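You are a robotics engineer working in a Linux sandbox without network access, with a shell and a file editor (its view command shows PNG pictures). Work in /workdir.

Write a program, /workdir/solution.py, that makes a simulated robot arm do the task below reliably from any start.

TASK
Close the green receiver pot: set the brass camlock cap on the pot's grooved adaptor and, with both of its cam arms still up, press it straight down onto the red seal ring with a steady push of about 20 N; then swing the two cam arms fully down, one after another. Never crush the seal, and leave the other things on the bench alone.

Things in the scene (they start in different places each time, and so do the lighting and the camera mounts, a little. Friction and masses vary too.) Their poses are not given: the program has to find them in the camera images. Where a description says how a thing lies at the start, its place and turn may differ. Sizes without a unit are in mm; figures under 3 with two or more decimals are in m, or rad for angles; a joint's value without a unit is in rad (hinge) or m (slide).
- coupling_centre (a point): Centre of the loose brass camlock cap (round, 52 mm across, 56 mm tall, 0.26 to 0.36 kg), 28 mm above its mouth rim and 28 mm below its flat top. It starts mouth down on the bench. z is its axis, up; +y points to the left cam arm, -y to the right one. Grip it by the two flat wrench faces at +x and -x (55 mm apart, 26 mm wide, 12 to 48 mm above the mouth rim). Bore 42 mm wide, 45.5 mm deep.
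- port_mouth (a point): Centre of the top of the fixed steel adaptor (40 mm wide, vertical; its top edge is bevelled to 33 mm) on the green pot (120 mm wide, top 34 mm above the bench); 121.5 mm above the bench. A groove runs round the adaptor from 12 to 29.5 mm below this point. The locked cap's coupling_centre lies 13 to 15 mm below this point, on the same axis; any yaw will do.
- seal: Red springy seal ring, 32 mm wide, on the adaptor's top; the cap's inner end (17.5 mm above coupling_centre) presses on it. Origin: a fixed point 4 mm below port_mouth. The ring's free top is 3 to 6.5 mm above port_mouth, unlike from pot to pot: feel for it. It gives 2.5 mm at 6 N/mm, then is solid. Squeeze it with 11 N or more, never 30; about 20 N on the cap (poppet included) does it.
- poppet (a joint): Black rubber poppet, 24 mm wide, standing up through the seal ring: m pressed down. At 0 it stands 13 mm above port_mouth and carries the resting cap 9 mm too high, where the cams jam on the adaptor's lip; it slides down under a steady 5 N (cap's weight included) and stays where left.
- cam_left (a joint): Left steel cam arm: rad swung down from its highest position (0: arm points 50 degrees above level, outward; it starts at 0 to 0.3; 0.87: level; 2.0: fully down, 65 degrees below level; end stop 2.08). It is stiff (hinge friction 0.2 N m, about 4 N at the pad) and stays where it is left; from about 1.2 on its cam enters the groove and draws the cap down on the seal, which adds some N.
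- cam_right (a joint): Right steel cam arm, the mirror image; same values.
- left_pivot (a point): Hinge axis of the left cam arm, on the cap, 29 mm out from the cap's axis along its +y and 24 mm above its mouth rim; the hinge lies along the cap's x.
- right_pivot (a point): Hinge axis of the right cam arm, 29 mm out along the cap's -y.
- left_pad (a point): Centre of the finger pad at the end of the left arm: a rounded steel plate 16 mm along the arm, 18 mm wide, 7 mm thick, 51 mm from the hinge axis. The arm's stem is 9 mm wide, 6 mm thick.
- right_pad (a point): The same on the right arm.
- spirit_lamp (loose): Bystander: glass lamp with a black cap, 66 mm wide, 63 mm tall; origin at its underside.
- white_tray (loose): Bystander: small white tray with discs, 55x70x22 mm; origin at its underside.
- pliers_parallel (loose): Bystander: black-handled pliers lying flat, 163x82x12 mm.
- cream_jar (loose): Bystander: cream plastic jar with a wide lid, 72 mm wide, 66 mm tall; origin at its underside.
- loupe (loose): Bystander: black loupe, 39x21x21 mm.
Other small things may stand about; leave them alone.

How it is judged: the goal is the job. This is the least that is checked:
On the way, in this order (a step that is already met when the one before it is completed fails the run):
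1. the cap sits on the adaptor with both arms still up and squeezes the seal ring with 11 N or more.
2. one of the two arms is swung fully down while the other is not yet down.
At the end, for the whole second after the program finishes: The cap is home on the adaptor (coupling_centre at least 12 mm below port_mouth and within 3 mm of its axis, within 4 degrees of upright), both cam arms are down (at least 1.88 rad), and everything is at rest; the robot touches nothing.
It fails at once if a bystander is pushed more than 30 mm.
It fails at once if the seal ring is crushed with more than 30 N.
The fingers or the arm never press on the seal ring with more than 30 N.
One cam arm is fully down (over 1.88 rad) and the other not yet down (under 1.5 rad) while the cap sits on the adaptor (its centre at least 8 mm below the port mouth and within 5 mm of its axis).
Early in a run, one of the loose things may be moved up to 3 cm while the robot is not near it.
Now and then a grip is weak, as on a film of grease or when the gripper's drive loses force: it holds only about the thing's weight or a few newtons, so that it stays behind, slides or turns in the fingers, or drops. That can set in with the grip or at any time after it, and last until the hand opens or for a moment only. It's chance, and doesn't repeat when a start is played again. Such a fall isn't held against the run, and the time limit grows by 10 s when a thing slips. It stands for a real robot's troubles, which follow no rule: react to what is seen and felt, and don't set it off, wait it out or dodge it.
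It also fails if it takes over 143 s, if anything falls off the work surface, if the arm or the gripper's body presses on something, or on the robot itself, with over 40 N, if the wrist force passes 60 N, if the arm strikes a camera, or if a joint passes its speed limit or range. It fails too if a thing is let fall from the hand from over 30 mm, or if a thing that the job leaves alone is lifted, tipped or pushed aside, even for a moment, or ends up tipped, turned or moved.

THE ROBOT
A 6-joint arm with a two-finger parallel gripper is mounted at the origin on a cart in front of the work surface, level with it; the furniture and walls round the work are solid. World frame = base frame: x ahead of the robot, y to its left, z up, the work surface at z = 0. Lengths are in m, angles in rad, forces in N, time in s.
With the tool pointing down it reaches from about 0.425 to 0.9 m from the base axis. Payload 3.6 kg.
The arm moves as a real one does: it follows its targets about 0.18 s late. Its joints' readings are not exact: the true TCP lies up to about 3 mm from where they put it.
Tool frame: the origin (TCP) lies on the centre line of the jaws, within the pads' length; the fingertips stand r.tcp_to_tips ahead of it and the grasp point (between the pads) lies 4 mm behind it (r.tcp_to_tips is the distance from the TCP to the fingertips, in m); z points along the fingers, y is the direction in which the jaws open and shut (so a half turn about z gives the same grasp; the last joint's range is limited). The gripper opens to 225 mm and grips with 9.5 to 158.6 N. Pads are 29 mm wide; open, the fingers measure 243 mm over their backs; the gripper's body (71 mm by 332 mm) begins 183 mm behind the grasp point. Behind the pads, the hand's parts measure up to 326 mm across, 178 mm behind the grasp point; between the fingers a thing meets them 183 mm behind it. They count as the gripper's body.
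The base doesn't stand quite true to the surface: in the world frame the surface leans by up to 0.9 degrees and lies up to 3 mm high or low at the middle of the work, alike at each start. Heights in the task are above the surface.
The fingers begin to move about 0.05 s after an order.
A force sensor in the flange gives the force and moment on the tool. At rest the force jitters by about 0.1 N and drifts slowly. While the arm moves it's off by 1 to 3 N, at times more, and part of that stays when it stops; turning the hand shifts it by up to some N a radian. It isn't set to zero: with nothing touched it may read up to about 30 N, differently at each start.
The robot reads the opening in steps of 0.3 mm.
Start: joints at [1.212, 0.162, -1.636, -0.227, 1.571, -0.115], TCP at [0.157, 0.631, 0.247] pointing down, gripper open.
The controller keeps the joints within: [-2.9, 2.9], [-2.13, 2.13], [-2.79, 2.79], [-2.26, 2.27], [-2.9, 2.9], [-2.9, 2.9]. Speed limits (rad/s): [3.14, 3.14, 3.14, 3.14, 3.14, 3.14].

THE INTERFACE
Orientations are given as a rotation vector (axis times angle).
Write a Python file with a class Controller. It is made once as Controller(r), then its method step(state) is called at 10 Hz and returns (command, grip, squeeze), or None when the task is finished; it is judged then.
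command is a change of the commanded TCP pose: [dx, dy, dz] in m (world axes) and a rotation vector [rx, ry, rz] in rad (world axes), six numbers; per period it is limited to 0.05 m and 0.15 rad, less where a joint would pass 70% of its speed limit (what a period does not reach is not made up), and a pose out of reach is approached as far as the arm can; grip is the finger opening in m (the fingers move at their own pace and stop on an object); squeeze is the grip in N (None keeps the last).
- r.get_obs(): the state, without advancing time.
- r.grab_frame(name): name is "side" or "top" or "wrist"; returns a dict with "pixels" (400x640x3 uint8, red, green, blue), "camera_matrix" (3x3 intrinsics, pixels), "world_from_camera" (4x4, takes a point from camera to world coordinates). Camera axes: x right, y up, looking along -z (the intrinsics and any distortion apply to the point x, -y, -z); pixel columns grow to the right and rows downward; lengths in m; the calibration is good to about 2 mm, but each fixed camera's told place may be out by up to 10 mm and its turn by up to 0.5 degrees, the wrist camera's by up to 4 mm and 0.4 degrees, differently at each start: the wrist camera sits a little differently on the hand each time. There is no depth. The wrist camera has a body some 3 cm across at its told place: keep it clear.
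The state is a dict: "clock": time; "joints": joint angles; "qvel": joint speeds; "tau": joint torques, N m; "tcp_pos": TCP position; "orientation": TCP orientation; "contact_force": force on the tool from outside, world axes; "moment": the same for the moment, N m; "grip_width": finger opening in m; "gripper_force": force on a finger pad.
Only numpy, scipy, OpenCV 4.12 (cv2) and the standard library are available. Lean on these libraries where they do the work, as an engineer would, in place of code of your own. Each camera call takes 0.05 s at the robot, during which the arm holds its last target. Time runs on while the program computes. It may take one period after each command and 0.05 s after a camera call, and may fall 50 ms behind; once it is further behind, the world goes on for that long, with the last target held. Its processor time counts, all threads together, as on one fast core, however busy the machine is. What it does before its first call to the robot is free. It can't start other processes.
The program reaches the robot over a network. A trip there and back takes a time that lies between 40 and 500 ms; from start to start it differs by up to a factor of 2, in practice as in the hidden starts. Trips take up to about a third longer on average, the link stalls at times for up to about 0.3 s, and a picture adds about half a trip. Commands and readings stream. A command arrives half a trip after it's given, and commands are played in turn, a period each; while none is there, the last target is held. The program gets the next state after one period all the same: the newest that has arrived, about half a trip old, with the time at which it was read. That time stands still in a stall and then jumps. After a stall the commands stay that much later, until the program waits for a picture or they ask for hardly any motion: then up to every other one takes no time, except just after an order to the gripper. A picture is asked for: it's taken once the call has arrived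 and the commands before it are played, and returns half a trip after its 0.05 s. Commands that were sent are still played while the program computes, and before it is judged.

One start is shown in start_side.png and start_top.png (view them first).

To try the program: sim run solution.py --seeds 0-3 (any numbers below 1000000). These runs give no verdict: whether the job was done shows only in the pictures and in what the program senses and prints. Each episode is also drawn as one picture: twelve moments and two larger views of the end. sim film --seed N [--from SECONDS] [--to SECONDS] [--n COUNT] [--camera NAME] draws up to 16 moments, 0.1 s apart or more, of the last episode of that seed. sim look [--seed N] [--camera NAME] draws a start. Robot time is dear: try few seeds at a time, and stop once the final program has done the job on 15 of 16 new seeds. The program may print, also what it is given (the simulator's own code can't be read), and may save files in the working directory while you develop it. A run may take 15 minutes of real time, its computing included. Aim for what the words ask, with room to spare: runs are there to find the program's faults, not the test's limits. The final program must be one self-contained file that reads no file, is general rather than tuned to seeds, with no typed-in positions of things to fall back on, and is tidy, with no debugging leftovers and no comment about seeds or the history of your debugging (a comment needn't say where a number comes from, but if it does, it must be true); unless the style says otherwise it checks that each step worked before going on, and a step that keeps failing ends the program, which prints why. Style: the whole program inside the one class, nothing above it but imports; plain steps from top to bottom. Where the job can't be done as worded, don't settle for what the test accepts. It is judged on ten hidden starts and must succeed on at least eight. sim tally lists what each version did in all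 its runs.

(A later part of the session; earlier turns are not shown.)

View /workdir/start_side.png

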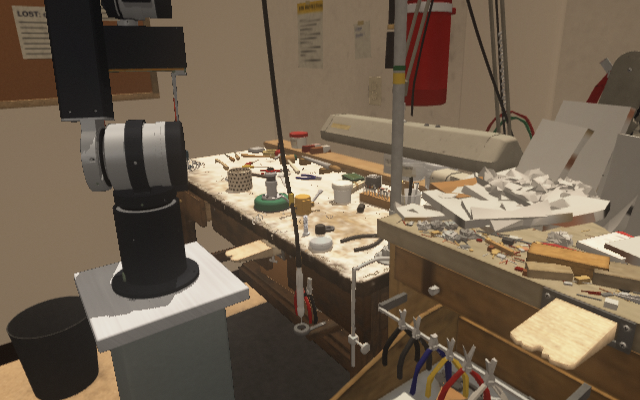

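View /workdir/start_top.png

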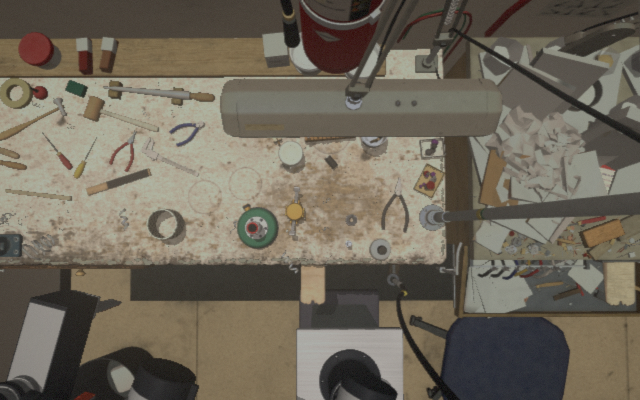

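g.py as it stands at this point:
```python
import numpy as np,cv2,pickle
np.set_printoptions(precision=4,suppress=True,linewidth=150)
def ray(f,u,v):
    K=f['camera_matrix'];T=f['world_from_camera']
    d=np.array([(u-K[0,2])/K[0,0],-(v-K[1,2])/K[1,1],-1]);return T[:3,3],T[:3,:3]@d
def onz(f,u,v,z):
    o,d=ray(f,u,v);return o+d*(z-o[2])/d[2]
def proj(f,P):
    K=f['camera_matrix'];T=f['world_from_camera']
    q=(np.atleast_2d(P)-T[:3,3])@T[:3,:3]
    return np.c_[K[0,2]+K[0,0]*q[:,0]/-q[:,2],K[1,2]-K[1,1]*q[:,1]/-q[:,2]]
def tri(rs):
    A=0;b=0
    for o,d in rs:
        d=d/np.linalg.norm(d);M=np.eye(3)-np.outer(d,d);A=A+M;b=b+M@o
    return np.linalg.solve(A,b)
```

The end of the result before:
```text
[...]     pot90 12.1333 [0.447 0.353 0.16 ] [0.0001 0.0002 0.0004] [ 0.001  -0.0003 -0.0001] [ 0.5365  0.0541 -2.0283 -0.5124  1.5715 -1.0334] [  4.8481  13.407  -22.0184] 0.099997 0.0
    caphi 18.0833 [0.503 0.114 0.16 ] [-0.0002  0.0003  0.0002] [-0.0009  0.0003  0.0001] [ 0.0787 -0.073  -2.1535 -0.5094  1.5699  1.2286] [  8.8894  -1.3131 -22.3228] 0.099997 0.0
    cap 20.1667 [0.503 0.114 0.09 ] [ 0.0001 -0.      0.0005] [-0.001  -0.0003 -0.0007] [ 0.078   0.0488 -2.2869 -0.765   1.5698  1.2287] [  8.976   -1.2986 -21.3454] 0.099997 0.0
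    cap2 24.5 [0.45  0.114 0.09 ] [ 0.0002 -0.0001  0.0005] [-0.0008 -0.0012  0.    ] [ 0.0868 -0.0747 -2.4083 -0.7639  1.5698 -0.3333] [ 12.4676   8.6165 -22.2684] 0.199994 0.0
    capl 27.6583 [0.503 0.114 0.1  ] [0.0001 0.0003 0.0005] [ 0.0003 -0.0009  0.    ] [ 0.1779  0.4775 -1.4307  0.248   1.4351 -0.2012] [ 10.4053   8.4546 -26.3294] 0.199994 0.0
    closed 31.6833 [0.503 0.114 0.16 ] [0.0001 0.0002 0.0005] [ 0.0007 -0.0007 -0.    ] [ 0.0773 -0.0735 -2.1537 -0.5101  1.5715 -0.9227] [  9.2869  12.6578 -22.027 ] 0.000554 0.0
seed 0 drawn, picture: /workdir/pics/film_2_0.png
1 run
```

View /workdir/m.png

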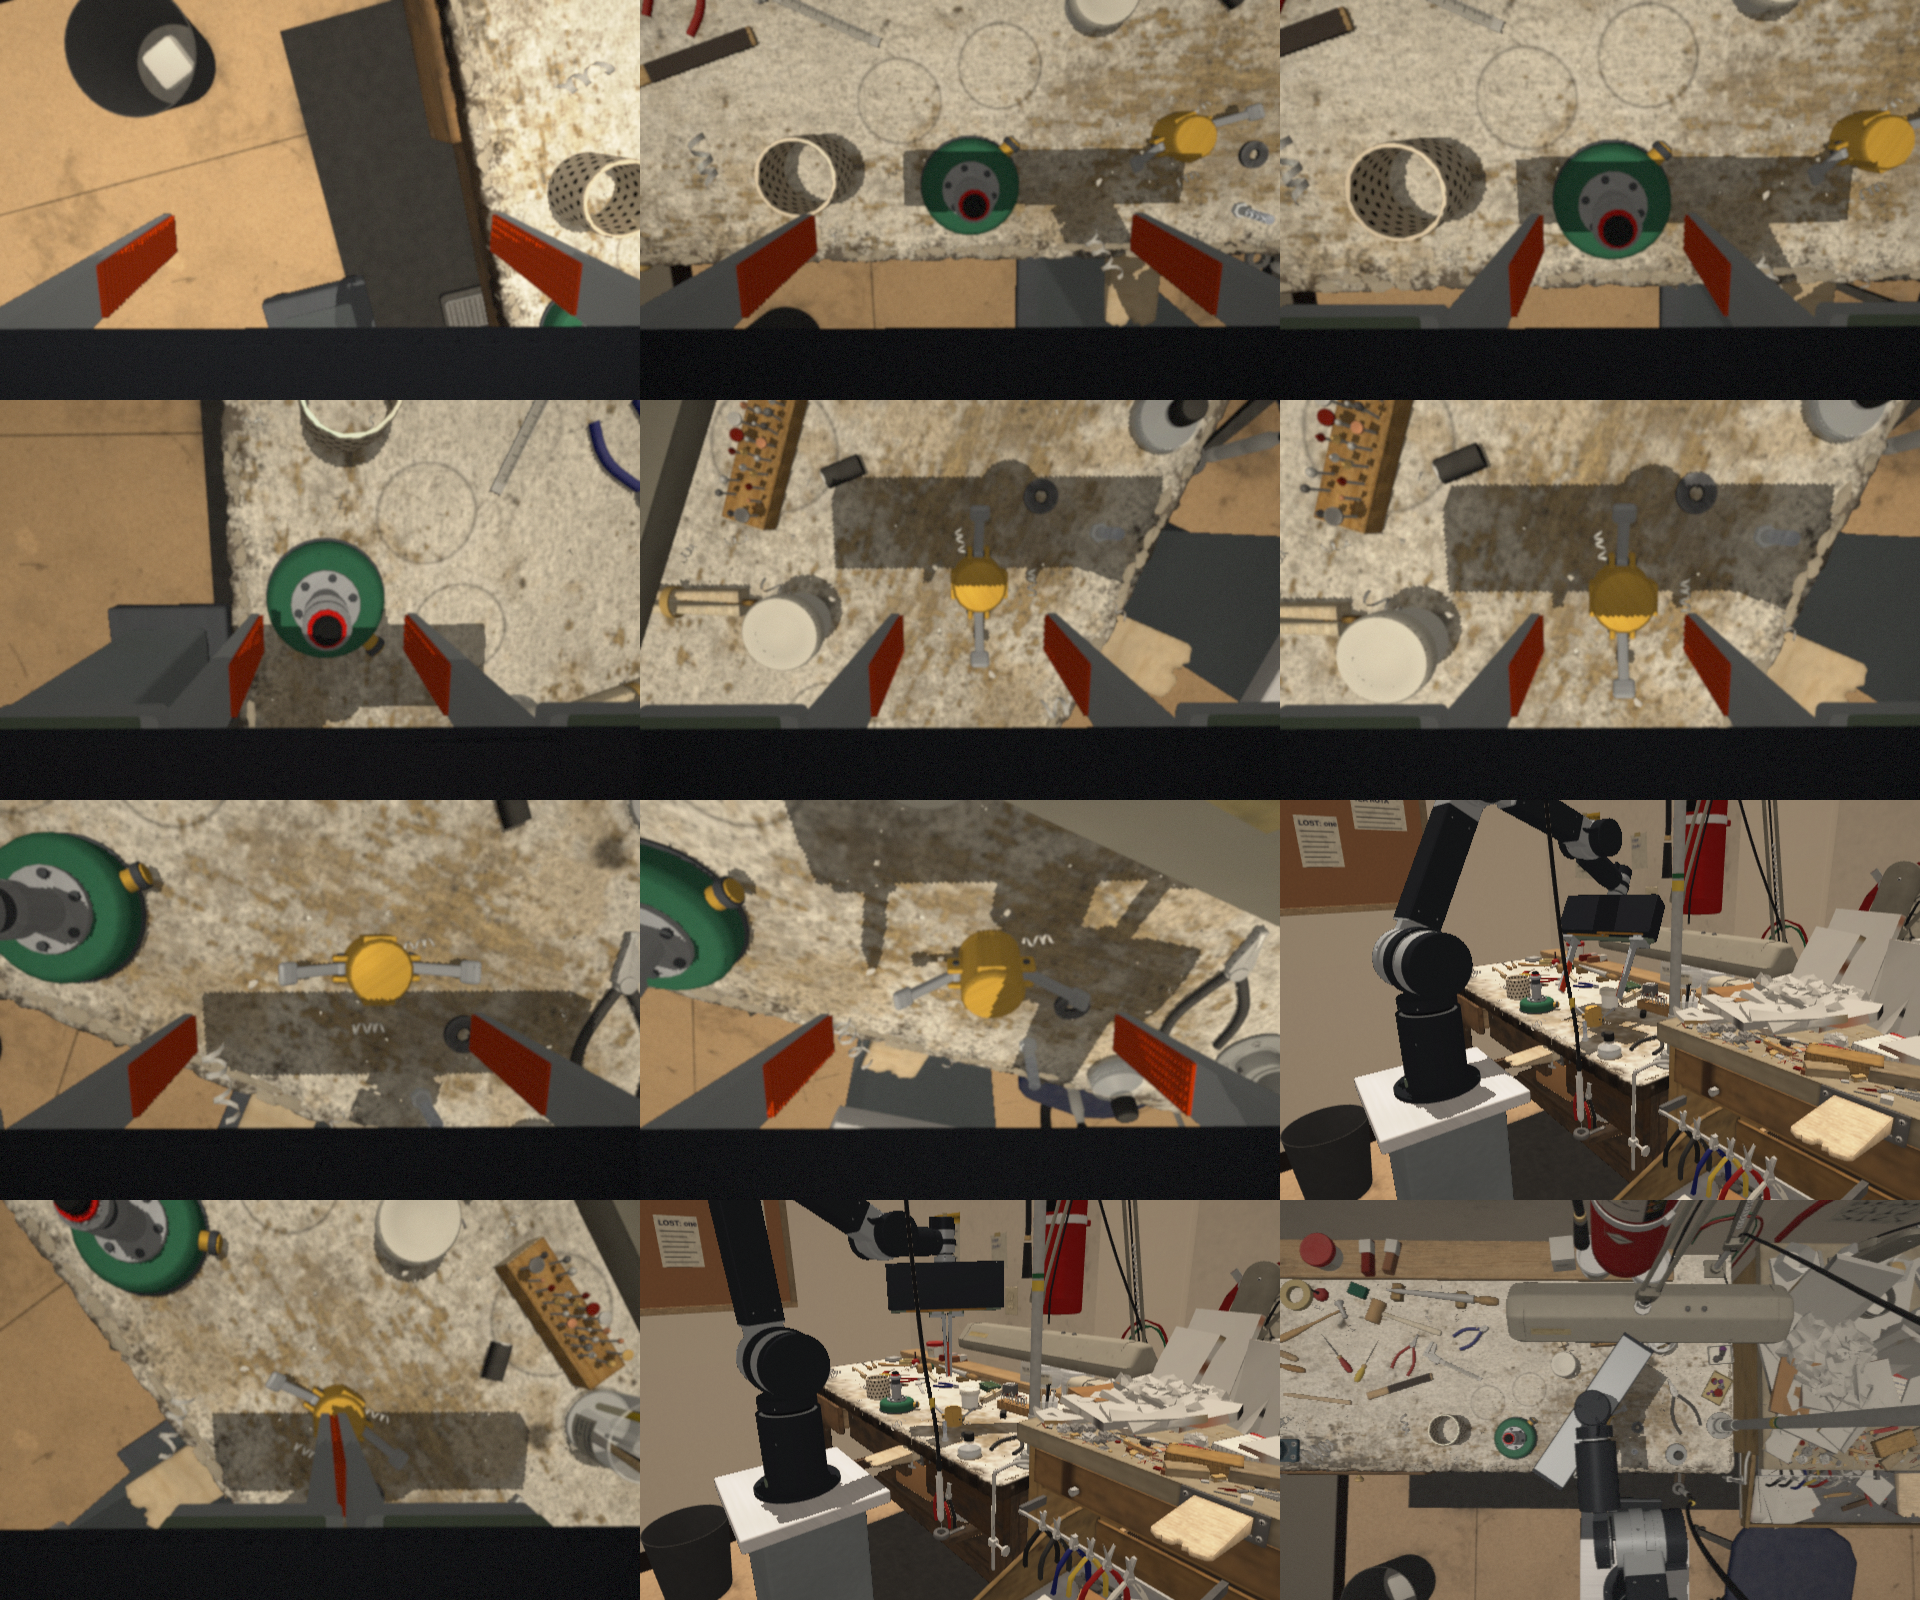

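```bash
cd /workdir; python3 -c "
from g import *
fr,log=pickle.load(open('d/p1.pk','rb'))
def c(i,u,v,w=110,h=110): return cv2.resize(fr[i]['pixels'][v-h:v+h,u-w:u+w,::-1],(640,640),interpolation=cv2.INTER_CUBIC)
cv2.imwrite('m.png',np.vstack([np.hstack([c(2,335,210,70,70),c(5,342,200),c(6,380,170)]),np.hstack([c(7,350,180),c(9,340,240,80,80),c(10,305,130,50,50)])]))"
```

View /workdir/m.png

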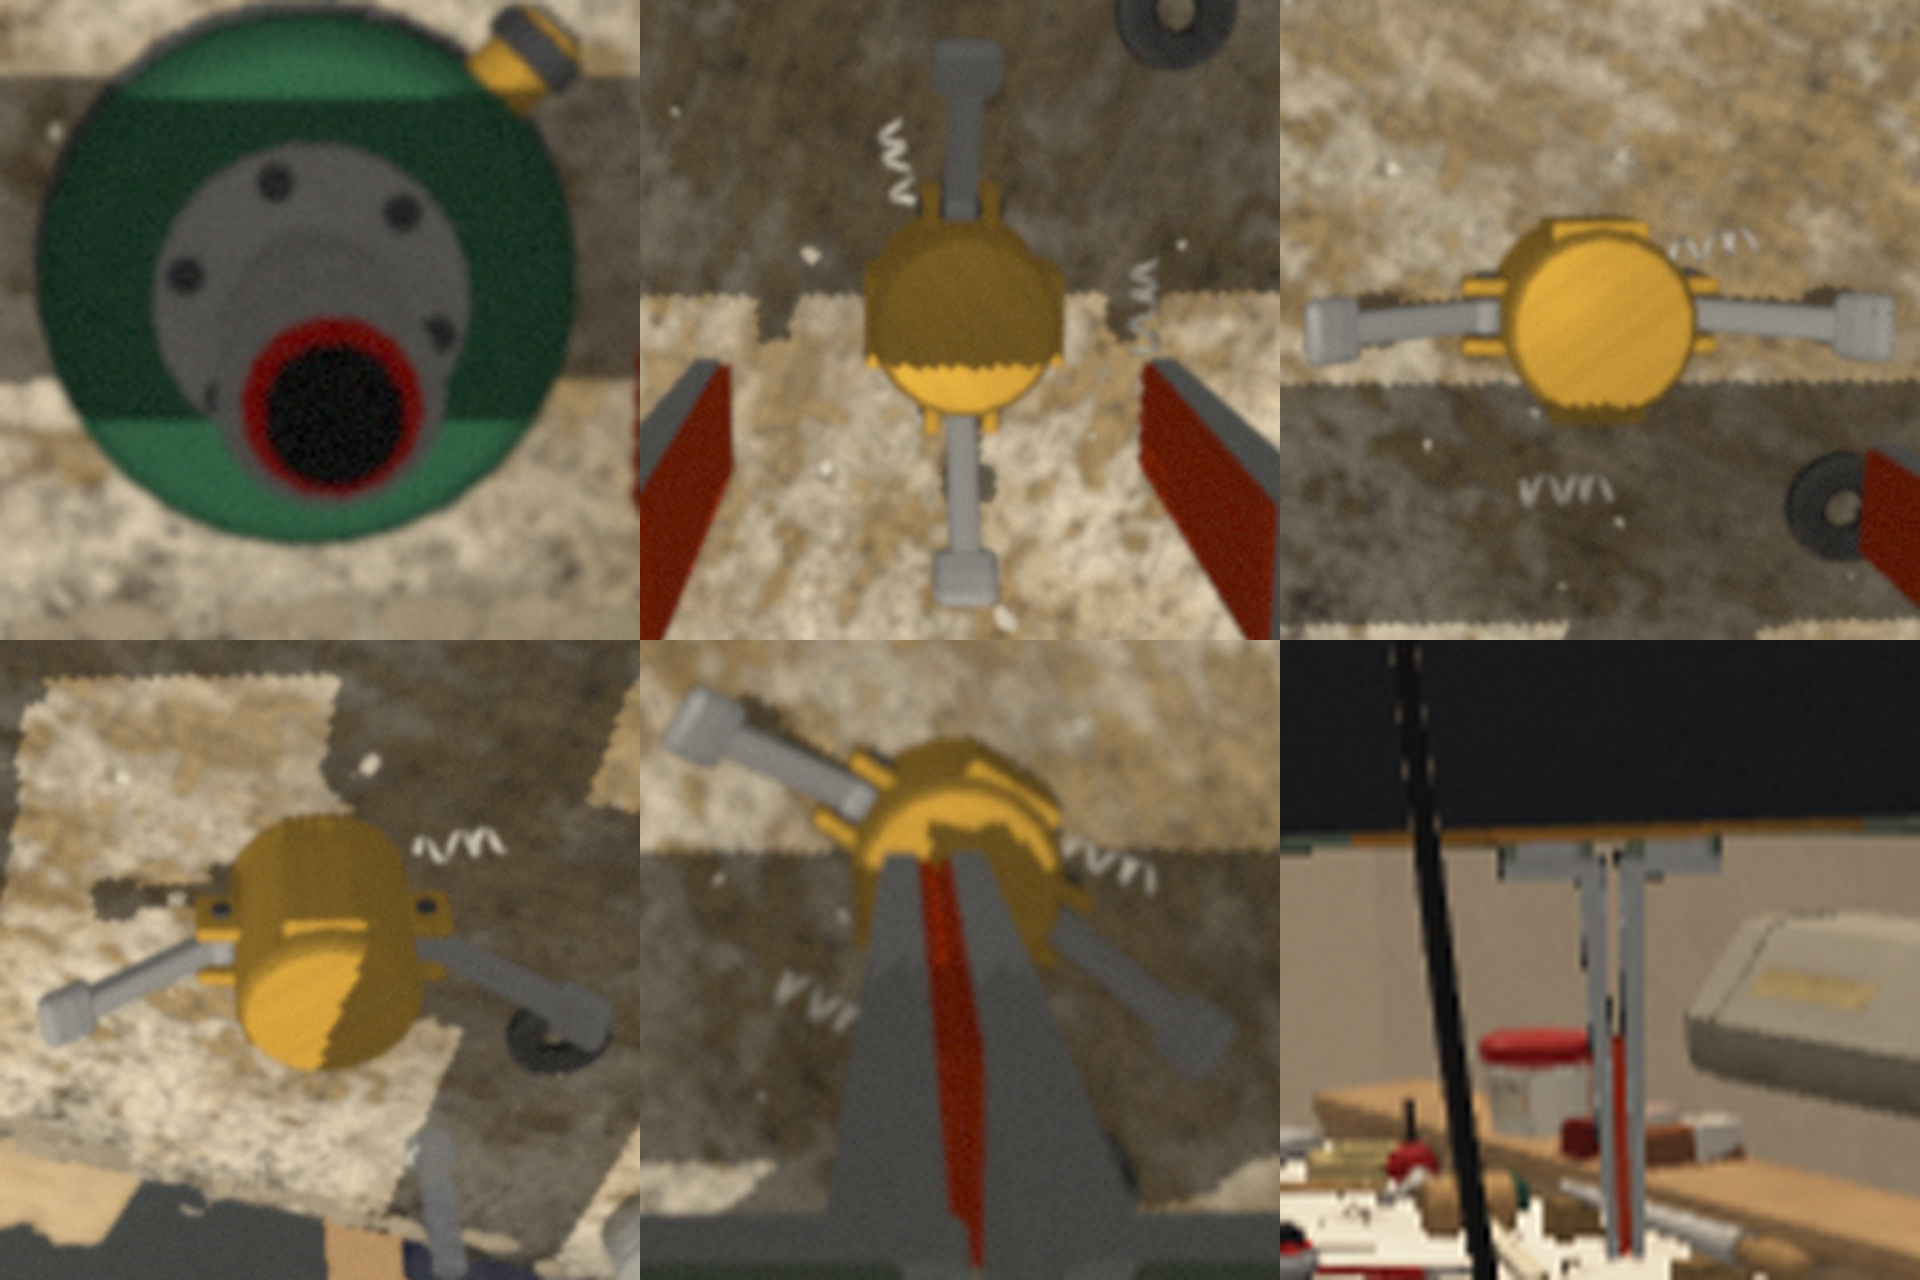

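```bash
cd /workdir; cat > a1.py <<'E'
from g import *
from scipy.spatial.transform import Rotation as R
fr,log=pickle.load(open('d/p1.pk','rb'))
for f in fr:
    if 'wrist' not in f['name']: continue
    st=f['st'];Rt=R.from_rotvec(st['orientation']).as_matrix();T=f['world_from_camera']
    print(f['name'],Rt.T@(T[:3,3]-st['tcp_pos']),R.from_matrix(Rt.T@T[:3,:3]).as_rotvec())
    a=f['pixels'].astype('f4');red=np.log(a[...,0]+8)-np.log(a[...,1:].max(2)+8)
    m=(red>.65).astype('u1');m[:205]=0
    for c in cv2.findContours(m,cv2.RETR_EXTERNAL,cv2.CHAIN_APPROX_NONE)[0]:
        if cv2.contourArea(c)>1300:
            p=cv2.approxPolyDP(cv2.convexHull(c),2,True)[:,0];s=np.sign(p[:,0].mean()-330);o=[]
            for u,v in p:
                o_,d=ray(f,u,v);o_=Rt.T@(o_-st['tcp_pos']);d=Rt.T@d
                o.append((o_+d*(s*st['grip_width']/2-o_[1])/d[1])[[0,2]]*1000)
            print('  ',p.tolist(),np.round(o,1).tolist())
for st,p in log[10:60:2]: print(st['clock'],p,st['tcp_pos'],st['contact_force'])
f=fr[1]['pixels'][200:340];cv2.imwrite('m.png',cv2.resize(np.vstack([f,fr[0]['pixels'][200:340]])[...,::-1],None,fx=3,fy=3,interpolation=cv2.INTER_NEAREST))
a=fr[5]['pixels'].astype('f4');y=np.log(a[...,:2].min(2)+8)-np.log(a[...,2]+8)
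cv2.imwrite('m2.png',cv2.resize(np.clip(y*200,0,255).astype('u1'),None,fx=2,fy=2))
E
python3 a1.py
```

View /workdir/m.png

View /workdir/m2.png

```text
startwrist [ 0.0793 -0.0061 -0.2851] [2.1181 2.1165 0.2102]
   [[173, 216], [176, 250], [107, 316], [102, 316], [97, 265]] [[8.1, 7.0], [-17.6, 8.1], [-18.6, -92.2], [-16.3, -96.5], [9.4, -96.0]]
   [[493, 215], [581, 264], [575, 314], [563, 308], [490, 251]] [[10.7, 0.2], [12.0, -101.3], [-12.6, -101.6], [-14.3, -91.9], [-15.5, 0.2]]
pothiwrist [ 0.0793 -0.0062 -0.2851] [2.1183 2.1164 0.2101]
   [[494, 216], [581, 263], [575, 314], [567, 311], [491, 249]] [[10.4, -1.5], [12.5, -101.2], [-12.6, -101.6], [-14.2, -95.3], [-13.6, -1.1]]
   [[173, 217], [174, 253], [108, 316], [102, 316], [97, 265], [159, 223]] [[7.4, 6.7], [-18.3, 3.6], [-19.0, -91.4], [-16.3, -96.7], [9.4, -96.1], [9.8, -19.1]]
potwrist [ 0.0793 -0.0061 -0.2852] [2.1183 2.1165 0.2101]
   [[261, 216], [262, 252], [236, 315], [231, 315], [229, 264]] [[8.0, 7.6], [-18.8, 7.5], [-20.7, -86.7], [-15.3, -97.6], [10.3, -97.0]]
   [[406, 215], [450, 264], [446, 315], [441, 311], [404, 249]] [[13.0, -9.4], [14.7, -108.9], [-10.0, -107.8], [-12.0, -99.9], [-11.6, -7.4]]
pot90wrist [ 0.0793 -0.0061 -0.2851] [2.1181 2.1164 0.2102]
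   [[406, 216], [450, 265], [447, 314], [436, 303], [404, 250]] [[12.3, -9.8], [14.3, -109.0], [-8.8, -109.2], [-12.1, -91.1], [-12.2, -7.8]]
   [[261, 216], [263, 252], [237, 316], [233, 317], [229, 264]] [[7.8, 8.2], [-20.7, 13.0], [-22.6, -84.2], [-18.5, -93.3], [10.2, -96.7]]
caphiwrist [ 0.0793 -0.0061 -0.2851] [2.1182 2.1165 0.2103]
   [[406, 216], [449, 263], [447, 314], [444, 314], [404, 249]] [[12.3, -9.6], [14.6, -107.4], [-8.9, -109.1], [-11.1, -104.8], [-11.6, -7.4]]
   [[261, 216], [262, 253], [235, 315], [231, 315], [229, 265]] [[7.9, 7.9], [-19.6, 7.6], [-19.7, -88.9], [-15.3, -97.4], [9.8, -96.9]]
capwrist [ 0.0792 -0.0061 -0.2852] [2.1183 2.1164 0.2102]
   [[406, 216], [450, 265], [447, 314], [444, 314], [405, 251]] [[12.3, -9.7], [14.3, -109.0], [-8.9, -109.1], [-11.1, -104.8], [-11.8, -11.1]]
   [[260, 216], [262, 253], [236, 315], [231, 315], [229, 265]] [[9.1, 3.1], [-19.6, 7.5], [-20.8, -86.6], [-15.4, -97.5], [9.7, -97.0]]
cap2wrist [ 0.0794 -0.0061 -0.2853] [2.1183 2.1167 0.2097]
   [[194, 217], [196, 251], [139, 315], [133, 316], [128, 266], [190, 217]] [[5.6, 14.8], [-20.3, 14.6], [-21.5, -85.0], [-18.8, -91.4], [7.4, -91.7], [7.9, 5.7]]
   [[472, 215], [550, 264], [544, 314], [470, 250]] [[9.5, 5.7], [11.1, -98.5], [-14.2, -98.2], [-16.1, 4.7]]
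caplwrist [ 0.0792 -0.0061 -0.2851] [2.1184 2.1164 0.2102]
   [[191, 217], [193, 251], [133, 316], [128, 317], [123, 265], [185, 218]] [[7.2, 7.7], [-18.2, 7.5], [-19.0, -91.5], [-16.9, -96.6], [9.5, -96.5], [9.6, -5.2]]
   [[476, 215], [555, 263], [549, 315], [474, 249]] [[11.0, -1.5], [12.8, -102.2], [-12.8, -102.1], [-13.2, -2.5]]
closedwrist [ 0.0794 -0.0061 -0.285 ] [2.118  2.1163 0.2105]
1.4333 [0.1644 0.6232 0.2462] [0.1568 0.6305 0.246 ] [  6.8551  13.0241 -21.8079]
1.5833 [0.177  0.6112 0.2463] [0.1568 0.6305 0.246 ] [  7.0388  13.3128 -21.8366]
1.7583 [0.1945 0.5945 0.2466] [0.1568 0.6305 0.246 ] [  6.9812  12.9998 -21.912 ]
2.025 [0.216  0.5739 0.2469] [0.162  0.6257 0.2459] [  6.6896  14.3795 -22.4865]
2.2333 [0.2405 0.5505 0.2472] [0.1739 0.6141 0.2463] [  6.5082  14.3047 -21.5663]
2.3833 [0.2671 0.5251 0.2476] [0.186  0.6029 0.2469] [  6.4808  13.0301 -22.6985]
2.6167 [0.2949 0.4985 0.2479] [0.2093 0.5809 0.2473] [  7.9162  13.0306 -22.245 ]
2.775 [0.3229 0.4717 0.2483] [0.2277 0.5634 0.2476] [  9.7978  13.6866 -23.8007]
2.975 [0.3502 0.4456 0.2487] [0.2532 0.5391 0.2479] [ 10.0577  12.0175 -21.7719]
3.175 [0.3759 0.421  0.249 ] [0.2804 0.5133 0.2484] [  9.9304  11.2862 -22.9838]
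3.4417 [0.399  0.3989 0.2493] [0.3156 0.4801 0.2492] [ 11.6297   9.9945 -20.9469]
3.6417 [0.4186 0.3802 0.2496] [0.3373 0.4599 0.2496] [ 10.2812  10.0409 -23.814 ]
3.775 [0.4338 0.3657 0.2498] [0.3547 0.4438 0.2501] [ 12.4409   8.5792 -21.1561]
4.0333 [0.4435 0.3563 0.25  ] [0.3871 0.4135 0.2508] [ 11.8609   8.5739 -21.0395]
4.2333 [0.447 0.353 0.25 ] [0.4074 0.3917 0.2501] [ 13.1306   6.2052 -21.3809]
4.375 [0.447 0.353 0.25 ] [0.4191 0.3783 0.2498] [ 12.2553   8.0248 -21.9132]
4.625 [0.447 0.353 0.25 ] [0.4362 0.362  0.2505] [ 13.9937   5.5835 -21.8911]
4.8083 [0.447 0.353 0.25 ] [0.4439 0.3557 0.2505] [ 13.1741   5.3138 -22.1824]
5.0167 [0.447 0.353 0.25 ] [0.4466 0.3535 0.2504] [ 13.0863   5.8124 -22.124 ]
5.8333 [0.447  0.353  0.2322] [0.4471 0.3532 0.2505] [ 12.8218   6.1248 -22.0531]
6.1333 [0.447  0.353  0.1954] [0.4471 0.3532 0.2505] [ 12.7705   6.0814 -21.9518]
6.2583 [0.447 0.353 0.165] [0.4471 0.3532 0.2505] [ 12.6085   6.293  -21.836 ]
6.525 [0.447 0.353 0.16 ] [0.4487 0.3542 0.235 ] [ 12.0559   4.7968 -20.5137]
6.6833 [0.447 0.353 0.16 ] [0.4484 0.354  0.2099] [ 14.4207   5.75   -21.817 ]
6.9167 [0.447 0.353 0.16 ] [0.4484 0.354  0.1819] [ 11.8801   6.3027 -19.9311]
```

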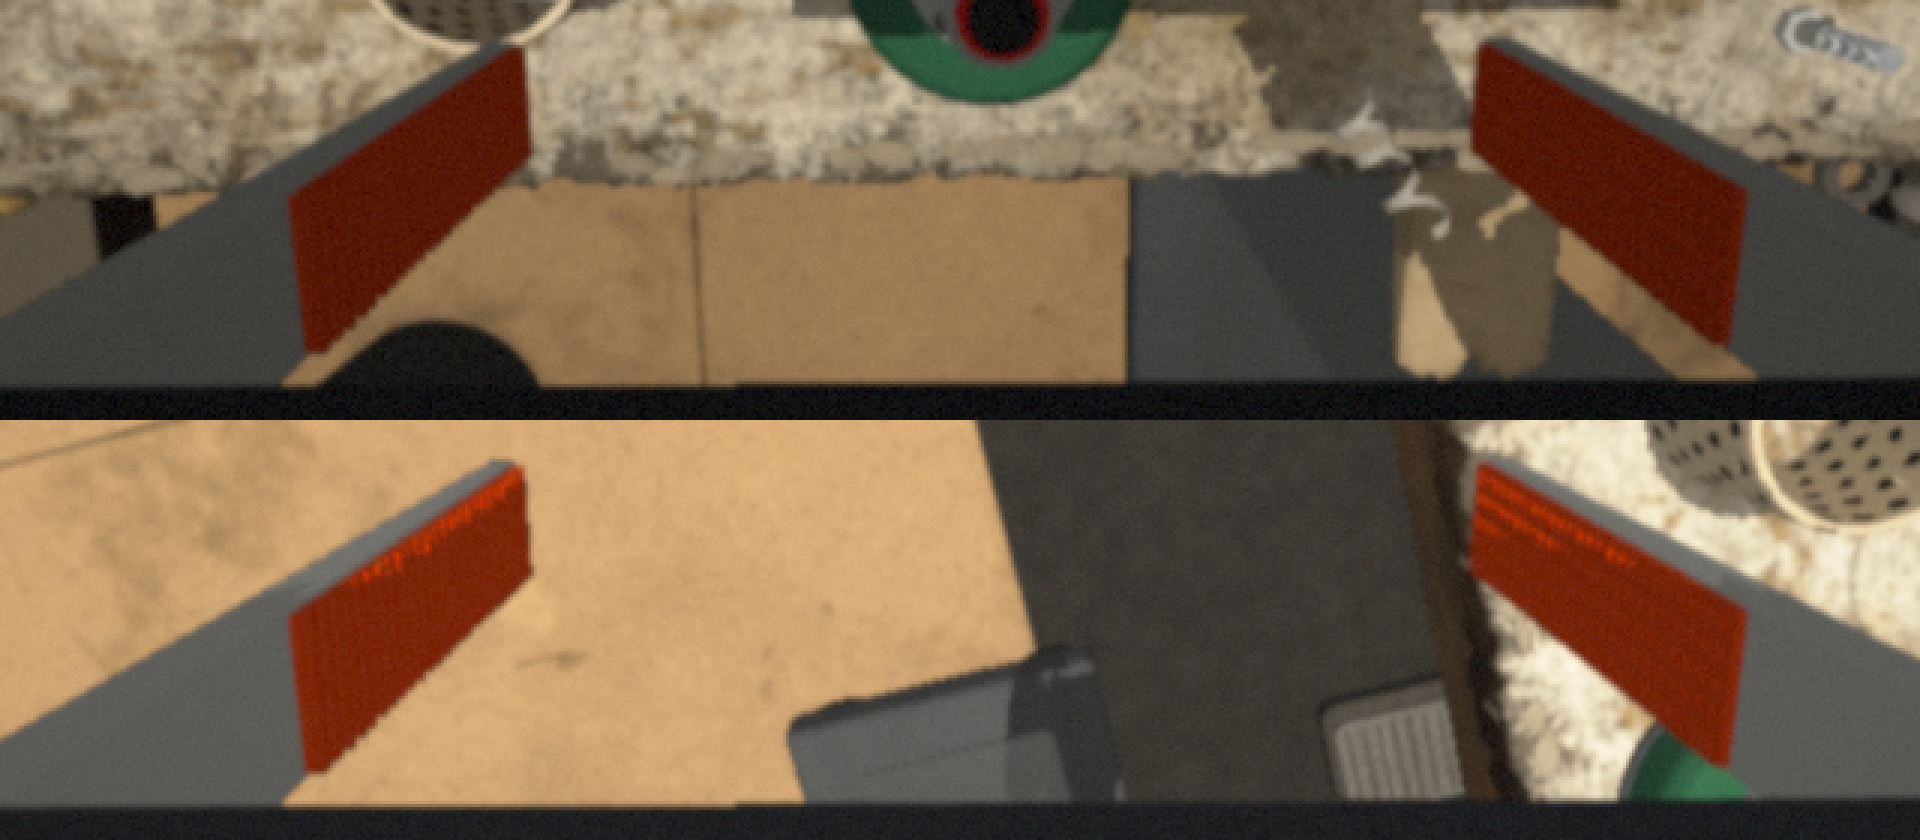

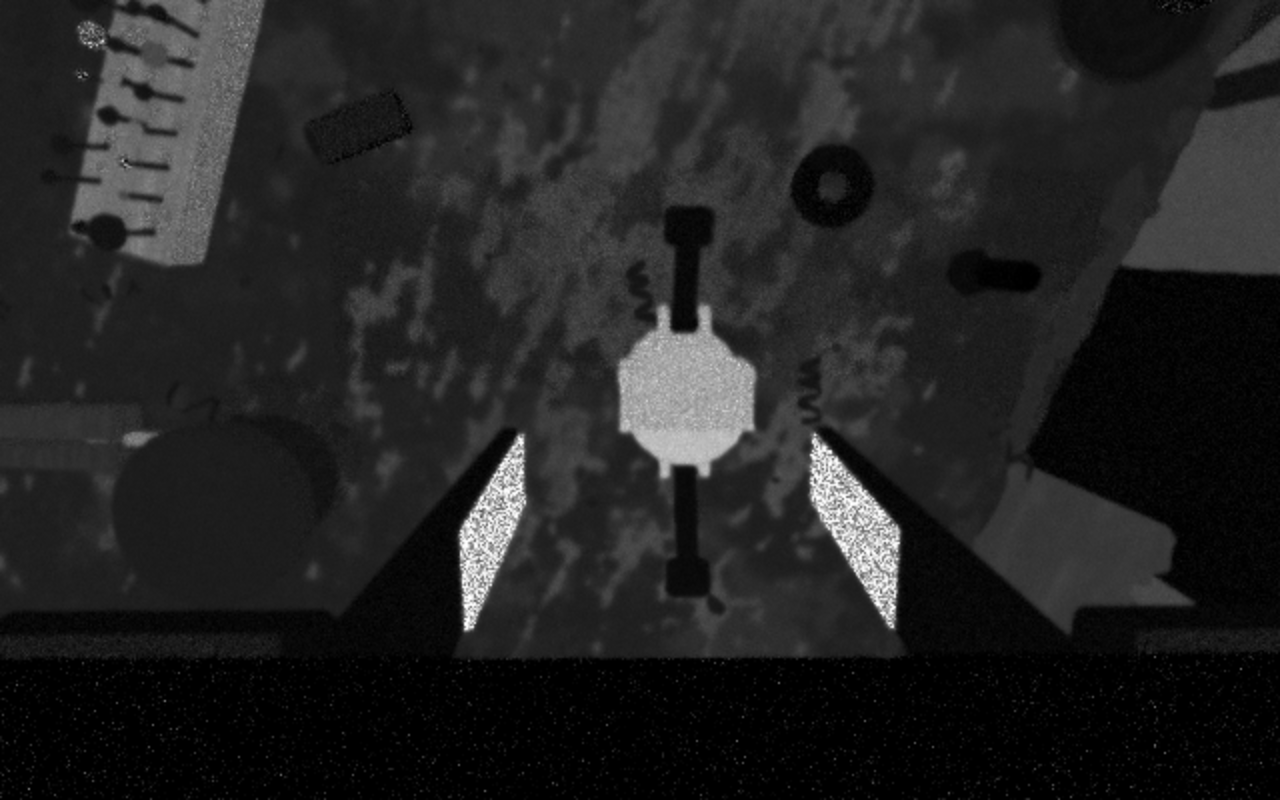

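```bash
cd /workdir; cat > a2.py <<'E'
from g import *
from scipy.spatial.transform import Rotation as R
from scipy.optimize import least_squares
import itertools
fr,log=pickle.load(open('d/p1.pk','rb'))
def outline(pix,mask):
    c=max(cv2.findContours(mask,cv2.RETR_EXTERNAL,cv2.CHAIN_APPROX_NONE)[0],key=len)[:,0]
    b=cv2.GaussianBlur(mask.astype('f4'),(0,0),1.5)
    n=-np.c_[cv2.Sobel(b,-1,1,0)[c[:,1],c[:,0]],cv2.Sobel(b,-1,0,1)[c[:,1],c[:,0]]]
    n/=np.linalg.norm(n,axis=1,keepdims=True)+1e-9
    t=np.linspace(-2,3.5,12)
    p=(c[:,None]+t[:,None]*n[:,None]).astype('f4')
    s=cv2.remap(pix.astype('f4'),p,None,cv2.INTER_LINEAR)
    d=s[:,0]-s[:,-1]
    al=np.clip(np.einsum('ijk,ik->ij',s-s[:,-1:],d)/((d*d).sum(1)[:,None]+1e-6),0,1)
    return c+n*(t[0]+np.trapezoid(al,t))[:,None]
def sd(f,parts,pts):
    o=[]
    for P in parts:
        h=cv2.convexHull(proj(f,P).astype('f4'))[:,0].astype(float);e=np.roll(h,-1,0)-h
        n=np.c_[e[:,1],-e[:,0]]/(np.linalg.norm(e,axis=1)[:,None]+1e-9)
        o.append((pts@n.T-(n*h).sum(1)).max(1))
    return np.min(o,0)
def box(x,y,z): return np.array(list(itertools.product(x,y,z)))/1000
def ring(r,z):
    a=np.linspace(0,2*np.pi,40,endpoint=False);return np.c_[r*np.cos(a),r*np.sin(a),z+0*a]/1000
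def corr(f,x):
    D=np.eye(4);D[:3,3]=x[:3]/1000;D[:3,:3]=R.from_rotvec(np.radians(x[3:6])).as_matrix()
    return dict(f,world_from_camera=f['world_from_camera']@D)
V=[]
for i in (0,1,2,3,4,5,6,7):
    f=fr[i];a=f['pixels'].astype('f4');red=np.log(a[...,0]+8)-np.log(a[...,1:].max(2)+8)
    m=(red>.65).astype('u1');m[:205]=0;n,l,st,c=cv2.connectedComponentsWithStats(m)
    V.append((f,np.vstack([outline(f['pixels'],(l==k).astype('u1')) for k in 1+np.argsort(-st[1:,4])[:2]])))
def res(x,g,V):
    o=[]
    for f,pts in V:
        st=f['st'];w=st['grip_width']*500+g[3];Q=R.from_rotvec(st['orientation'])
        o.append(sd(corr(f,x),[Q.apply(box((-g[0],g[0]),(s*w,s*(w+g[4])),(g[1],g[2])))+st['tcp_pos'] for s in(-1,1)],pts))
    return np.r_[np.concatenate(o),x[:3]/4,x[3:6]/.3]
s=least_squares(lambda x:res(x[:6],np.r_[x[6],8,x[7:]],V),[0,0,0,0,0,0,13,-95,0,1],loss='soft_l1',f_scale=.5,diff_step=None,x_scale=1,jac=lambda x:np.array([(res((x+d)[:6],np.r_[(x+d)[6],8,(x+d)[7:]],V)-res(x[:6],np.r_[x[6],8,x[7:]],V))/.05 for d in np.eye(10)*.05]).T)
print(s.x,s.fun.std());g=np.r_[s.x[6],8,s.x[7:]];X=s.x[:6]
def ls(fn,x0):
    return least_squares(fn,x0,loss='soft_l1',f_scale=.5,jac=lambda x:np.array([(fn(x+d)-fn(x-d))/.1 for d in np.eye(len(x))*.05]).T)
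for v in V: t=ls(lambda x:res(x,g,[v]),np.zeros(6));print(t.x,t.fun.std())
C=[]
for i in (1,4,5,6,7):
    f=corr(fr[i],X);a=f['pixels'].astype('f4');y=np.log(a[...,:2].min(2)+8)-np.log(a[...,2]+8)
    n,l,st,c=cv2.connectedComponentsWithStats((cv2.GaussianBlur(y,(0,0),.7)>.68).astype('u1'));u,v=proj(f,[.503,.114,.04])[0].astype(int)
    C.append((f,outline(f['pixels'],(l==l[v,u]).astype('u1'))))
def cap(p,g):
    P=[np.vstack([ring(g[0],-28),ring(g[0],28-g[1]),ring(g[0]-g[1],28)]),box((-27.5,27.5),(-13,13),(-16,20))]+[box((s*g[2],s*g[3]),(-g[4],g[4]),(g[5],g[6])) for s in(-1,1)]
    return [R.from_euler('z',p[3],degrees=True).apply(q)+p[:3]/1000 for q in P]
s=ls(lambda x:np.concatenate([sd(f,cap(x[:4],x[4:]),p) for f,p in C[1:]]),[503,114,28,24,26,1,6,10,35,-11,3]);print(s.x,s.fun.std())
G=s.x[4:]
for c in C: t=ls(lambda x:sd(c[0],cap(x,G),c[1]),s.x[:4]);print(t.x,t.fun.std())
for k in ((0,2),(1,3),(2,3),(2,4)): t=ls(lambda x:np.concatenate([sd(C[j][0],cap(x,G),C[j][1]) for j in k]),s.x[:4]);print(k,t.x,t.fun.std())
im=[]
for f,p in C[1:]:
    u,v=p.mean(0).astype(int)-60;a=cv2.resize(f['pixels'][v:v+120,u:u+120,::-1],None,fx=4,fy=4,interpolation=cv2.INTER_CUBIC)
    for P in cap(s.x[:4],G): cv2.polylines(a,[cv2.convexHull(((proj(f,P)-(u,v)+.5)*4).astype('i4'))],1,(255,0,0))
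    for q in p: cv2.circle(a,((q-(u,v)+.5)*4).astype(int),1,(0,0,255),-1)
    im.append(a)
cv2.imwrite('m.png',np.hstack(im))
P=[]
for i in (1,2,3):
    f=corr(fr[i],X);a=f['pixels'].astype('f4');red=np.log(a[...,0]+8)-np.log(a[...,1:].max(2)+8)
    u,v=proj(f,[.447,.353,.125])[0].astype(int);m=np.zeros((400,640),'u1');cv2.circle(m,(u,v),40,1,-1);m&=(cv2.GaussianBlur(red,(0,0),.7)>.6)
    P.append((f,outline(f['pixels'],m)))
for k in ((0,),(1,),(2,),(0,1,2)):
    t=ls(lambda x:np.concatenate([sd(P[j][0],[np.vstack([ring(16,0),ring(16,4.75)])+x/1000],P[j][1]) for j in k]),[447,353,121]);print(k,t.x,t.fun.std())
E
python3 a2.py
```

View /workdir/m.png

```text
[ -2.4517   3.5601  -0.9308   0.1429  -0.1691  -0.2944  13.2508 -93.2011   0.3131   2.5419] 1.1565620216005605
[-2.1534  3.7572 -1.1232  0.0761 -0.1259 -0.2929] 0.2858502324588889
[-2.0103  3.6759 -1.2037  0.1045 -0.1045 -0.304 ] 0.2767378536720335
[-2.1303  3.8367 -1.0045  0.06   -0.1294 -0.4625] 0.28770254316121413
[-1.8715  3.8724 -0.778   0.073  -0.0799 -0.6276] 0.3105360682754478
[-1.9295  3.6561 -0.818   0.0918 -0.0833 -0.5184] 0.2819058453629404
[-1.9445  3.6369 -0.8611  0.1102 -0.0838 -0.5234] 0.30027075444913465
[-3.2051  4.9343  3.5279  0.0054 -0.2943 -0.3072] 0.47627348082679577
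[-2.3821  3.6451 -1.3002  0.1122 -0.1619 -0.2917] 0.2786519655477282
[501.7195  95.9278  25.2904  24.7255  24.8555   1.2497   6.3802  10.7238  35.7722   6.312    0.0741] 1.3152106714753249
[504.3129  90.3971  14.6233  24.7741] 2.2878196422687482
[501.6012  96.0077  19.2865  24.4635] 0.8301108934913533
[501.5743  95.8538  21.6989  24.5287] 1.0364553189662922
[501.0303  95.3581  19.1511  24.378 ] 1.047366302438318
[502.9814  97.0367  27.4722  25.4637] 1.5818160860070676
(0, 2) [502.4413  95.2684  23.9302  24.4175] 2.1540192851166347
(1, 3) [501.4486  95.7649  20.7747  24.3669] 0.9883230442926211
(2, 3) [501.4104  95.8973  21.4116  24.491 ] 1.0469226763302673
(2, 4) [501.7648  95.7634  25.5672  24.8923] 1.450942667285031
(0,) [438.2658 348.8356 100.1083] 0.24273221977111173
(1,) [438.1564 348.7218 105.3702] 0.2694948238057035
(2,) [443.0095 343.4251 101.2677] 0.35934648281111453
(0, 1, 2) [442.3016 349.0267 118.6164] 0.706271153862696
```

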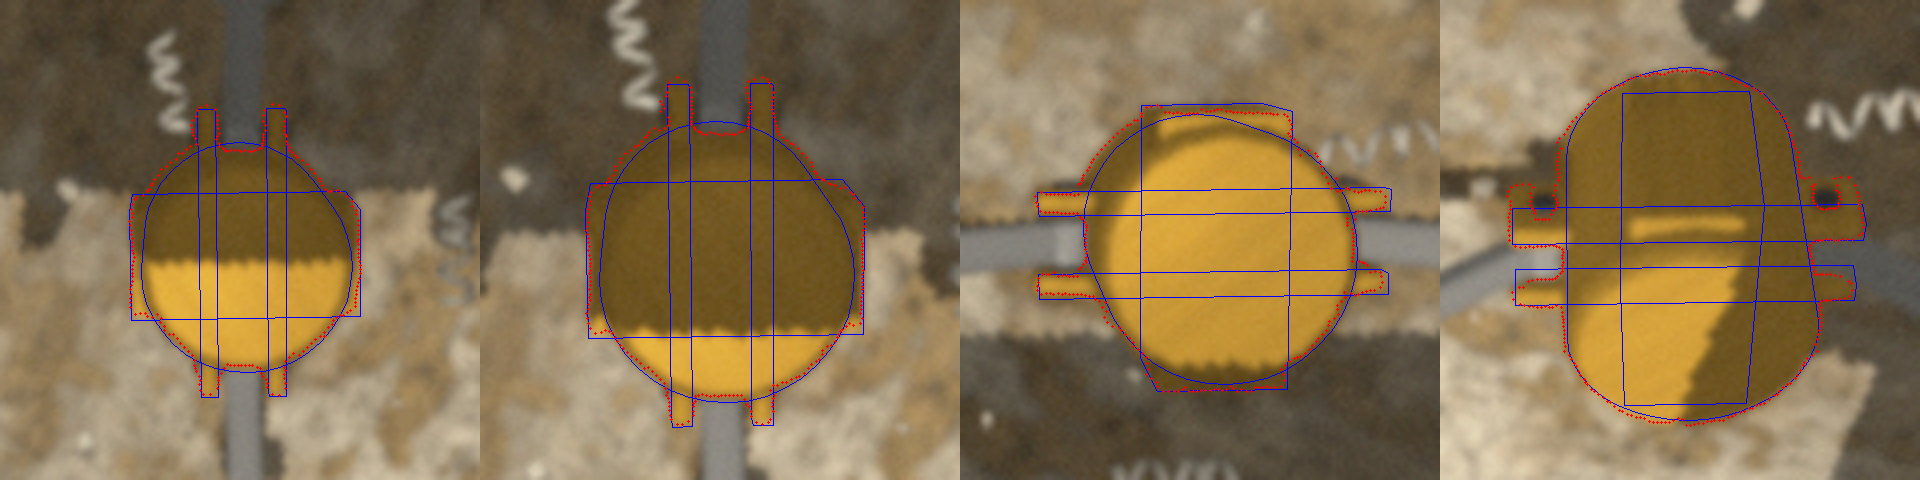

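```bash
cd /workdir; python3 - <<'E'
s=open('a2.py').read()
s=s.replace("(0,1,2,3,4,5,6,7)","(0,1,2,3,4,5,7)")
s=s.replace("ring(g[0],28-g[1]),ring(g[0]-g[1],28)]),box((-27.5,27.5),(-13,13),(-16,20))]","ring(g[0],28-g[1]),ring(g[7],28)]),box((-g[8],g[8]),(-13,13),(-16,20))]")
s=s.replace("[503,114,28,24,26,1,6,10,35,-11,3]","[501.5,96,26,24,26,10,6,10,35,-12,3,23,27.5]").replace("[.503,.114,.04]","[.5015,.096,.04]")
s=s.replace("((0,),(1,),(2,),(0,1,2))","((0,2),(1,2),(0,1,2))").replace("ring(16,0),ring(16,4.75)])+x/1000","ring(x[3],0),ring(x[3],4.75)])+x[:3]/1000").replace("[447,353,121]","[447,353,121,16]")
s=s.replace("cv2.imwrite('m.png',np.hstack(im))","cv2.imwrite('m.png',np.vstack([np.hstack(im[:2]),np.hstack(im[2:])]))").replace("fx=4,fy=4","fx=7,fy=7").replace("+.5)*4","+.5)*7")
open('a2.py','w').write(s)
E
python3 a2.py
```

View /workdir/m.png

```text
[ -2.4711   3.6787  -1.6337   0.0999  -0.1772  -0.2907  13.2293 -92.885    0.2212   2.5403] 0.32632230389671485
[-2.1858  3.7487 -1.5768  0.0829 -0.1334 -0.2914] 0.28787131279242967
[-2.0153  3.7137 -1.6591  0.1004 -0.1062 -0.3028] 0.27293794201061916
[-2.1206  3.8333 -1.6654  0.0559 -0.1305 -0.4619] 0.2878765883165269
[-1.8622  3.8628 -1.4377  0.0703 -0.081  -0.6272] 0.30963442667438973
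[-1.9204  3.6599 -1.4797  0.086  -0.0843 -0.5172] 0.2821364539458319
[-1.9195  3.633  -1.528   0.1067 -0.0818 -0.5258] 0.29946254931665167
[-2.3991  3.6844 -1.7794  0.1067 -0.1668 -0.2906] 0.2777479167743498
[501.4829  96.0438  27.0887  24.6609  25.8089  11.6975   6.0979  10.9532  36.2129  -7.8546  -3.6614  23.0288  26.7693] 1.2469021097538964
[504.2344  92.5583  20.0713  24.517 ] 2.4247469300296003
[501.8403  95.8767  26.6735  24.4835] 0.8693105141976689
[501.7965  95.7957  28.253   24.3941] 1.1052857049730214
[500.8869  94.9387  22.7937  24.4905] 0.9170506105681677
[501.2015  96.116   26.8151  25.1929] 1.6647755576547139
(0, 2) [502.1897  95.7237  27.6365  24.0919] 2.2026382857077844
(1, 3) [501.4419  95.8352  26.4932  24.6455] 0.9264493287678548
(2, 3) [501.4396  95.9531  27.0653  24.5459] 1.0271800307852306
(2, 4) [501.5284  96.1563  27.1858  24.6416] 1.445582366808418
(0, 2) [442.8147 349.3652 123.1803  14.9852] 0.3573186199321875
(1, 2) [442.8093 349.3302 123.0036  15.0262] 0.3579239587526255
(0, 1, 2) [442.8364 349.3779 123.0469  15.0439] 0.3403721446429792
```

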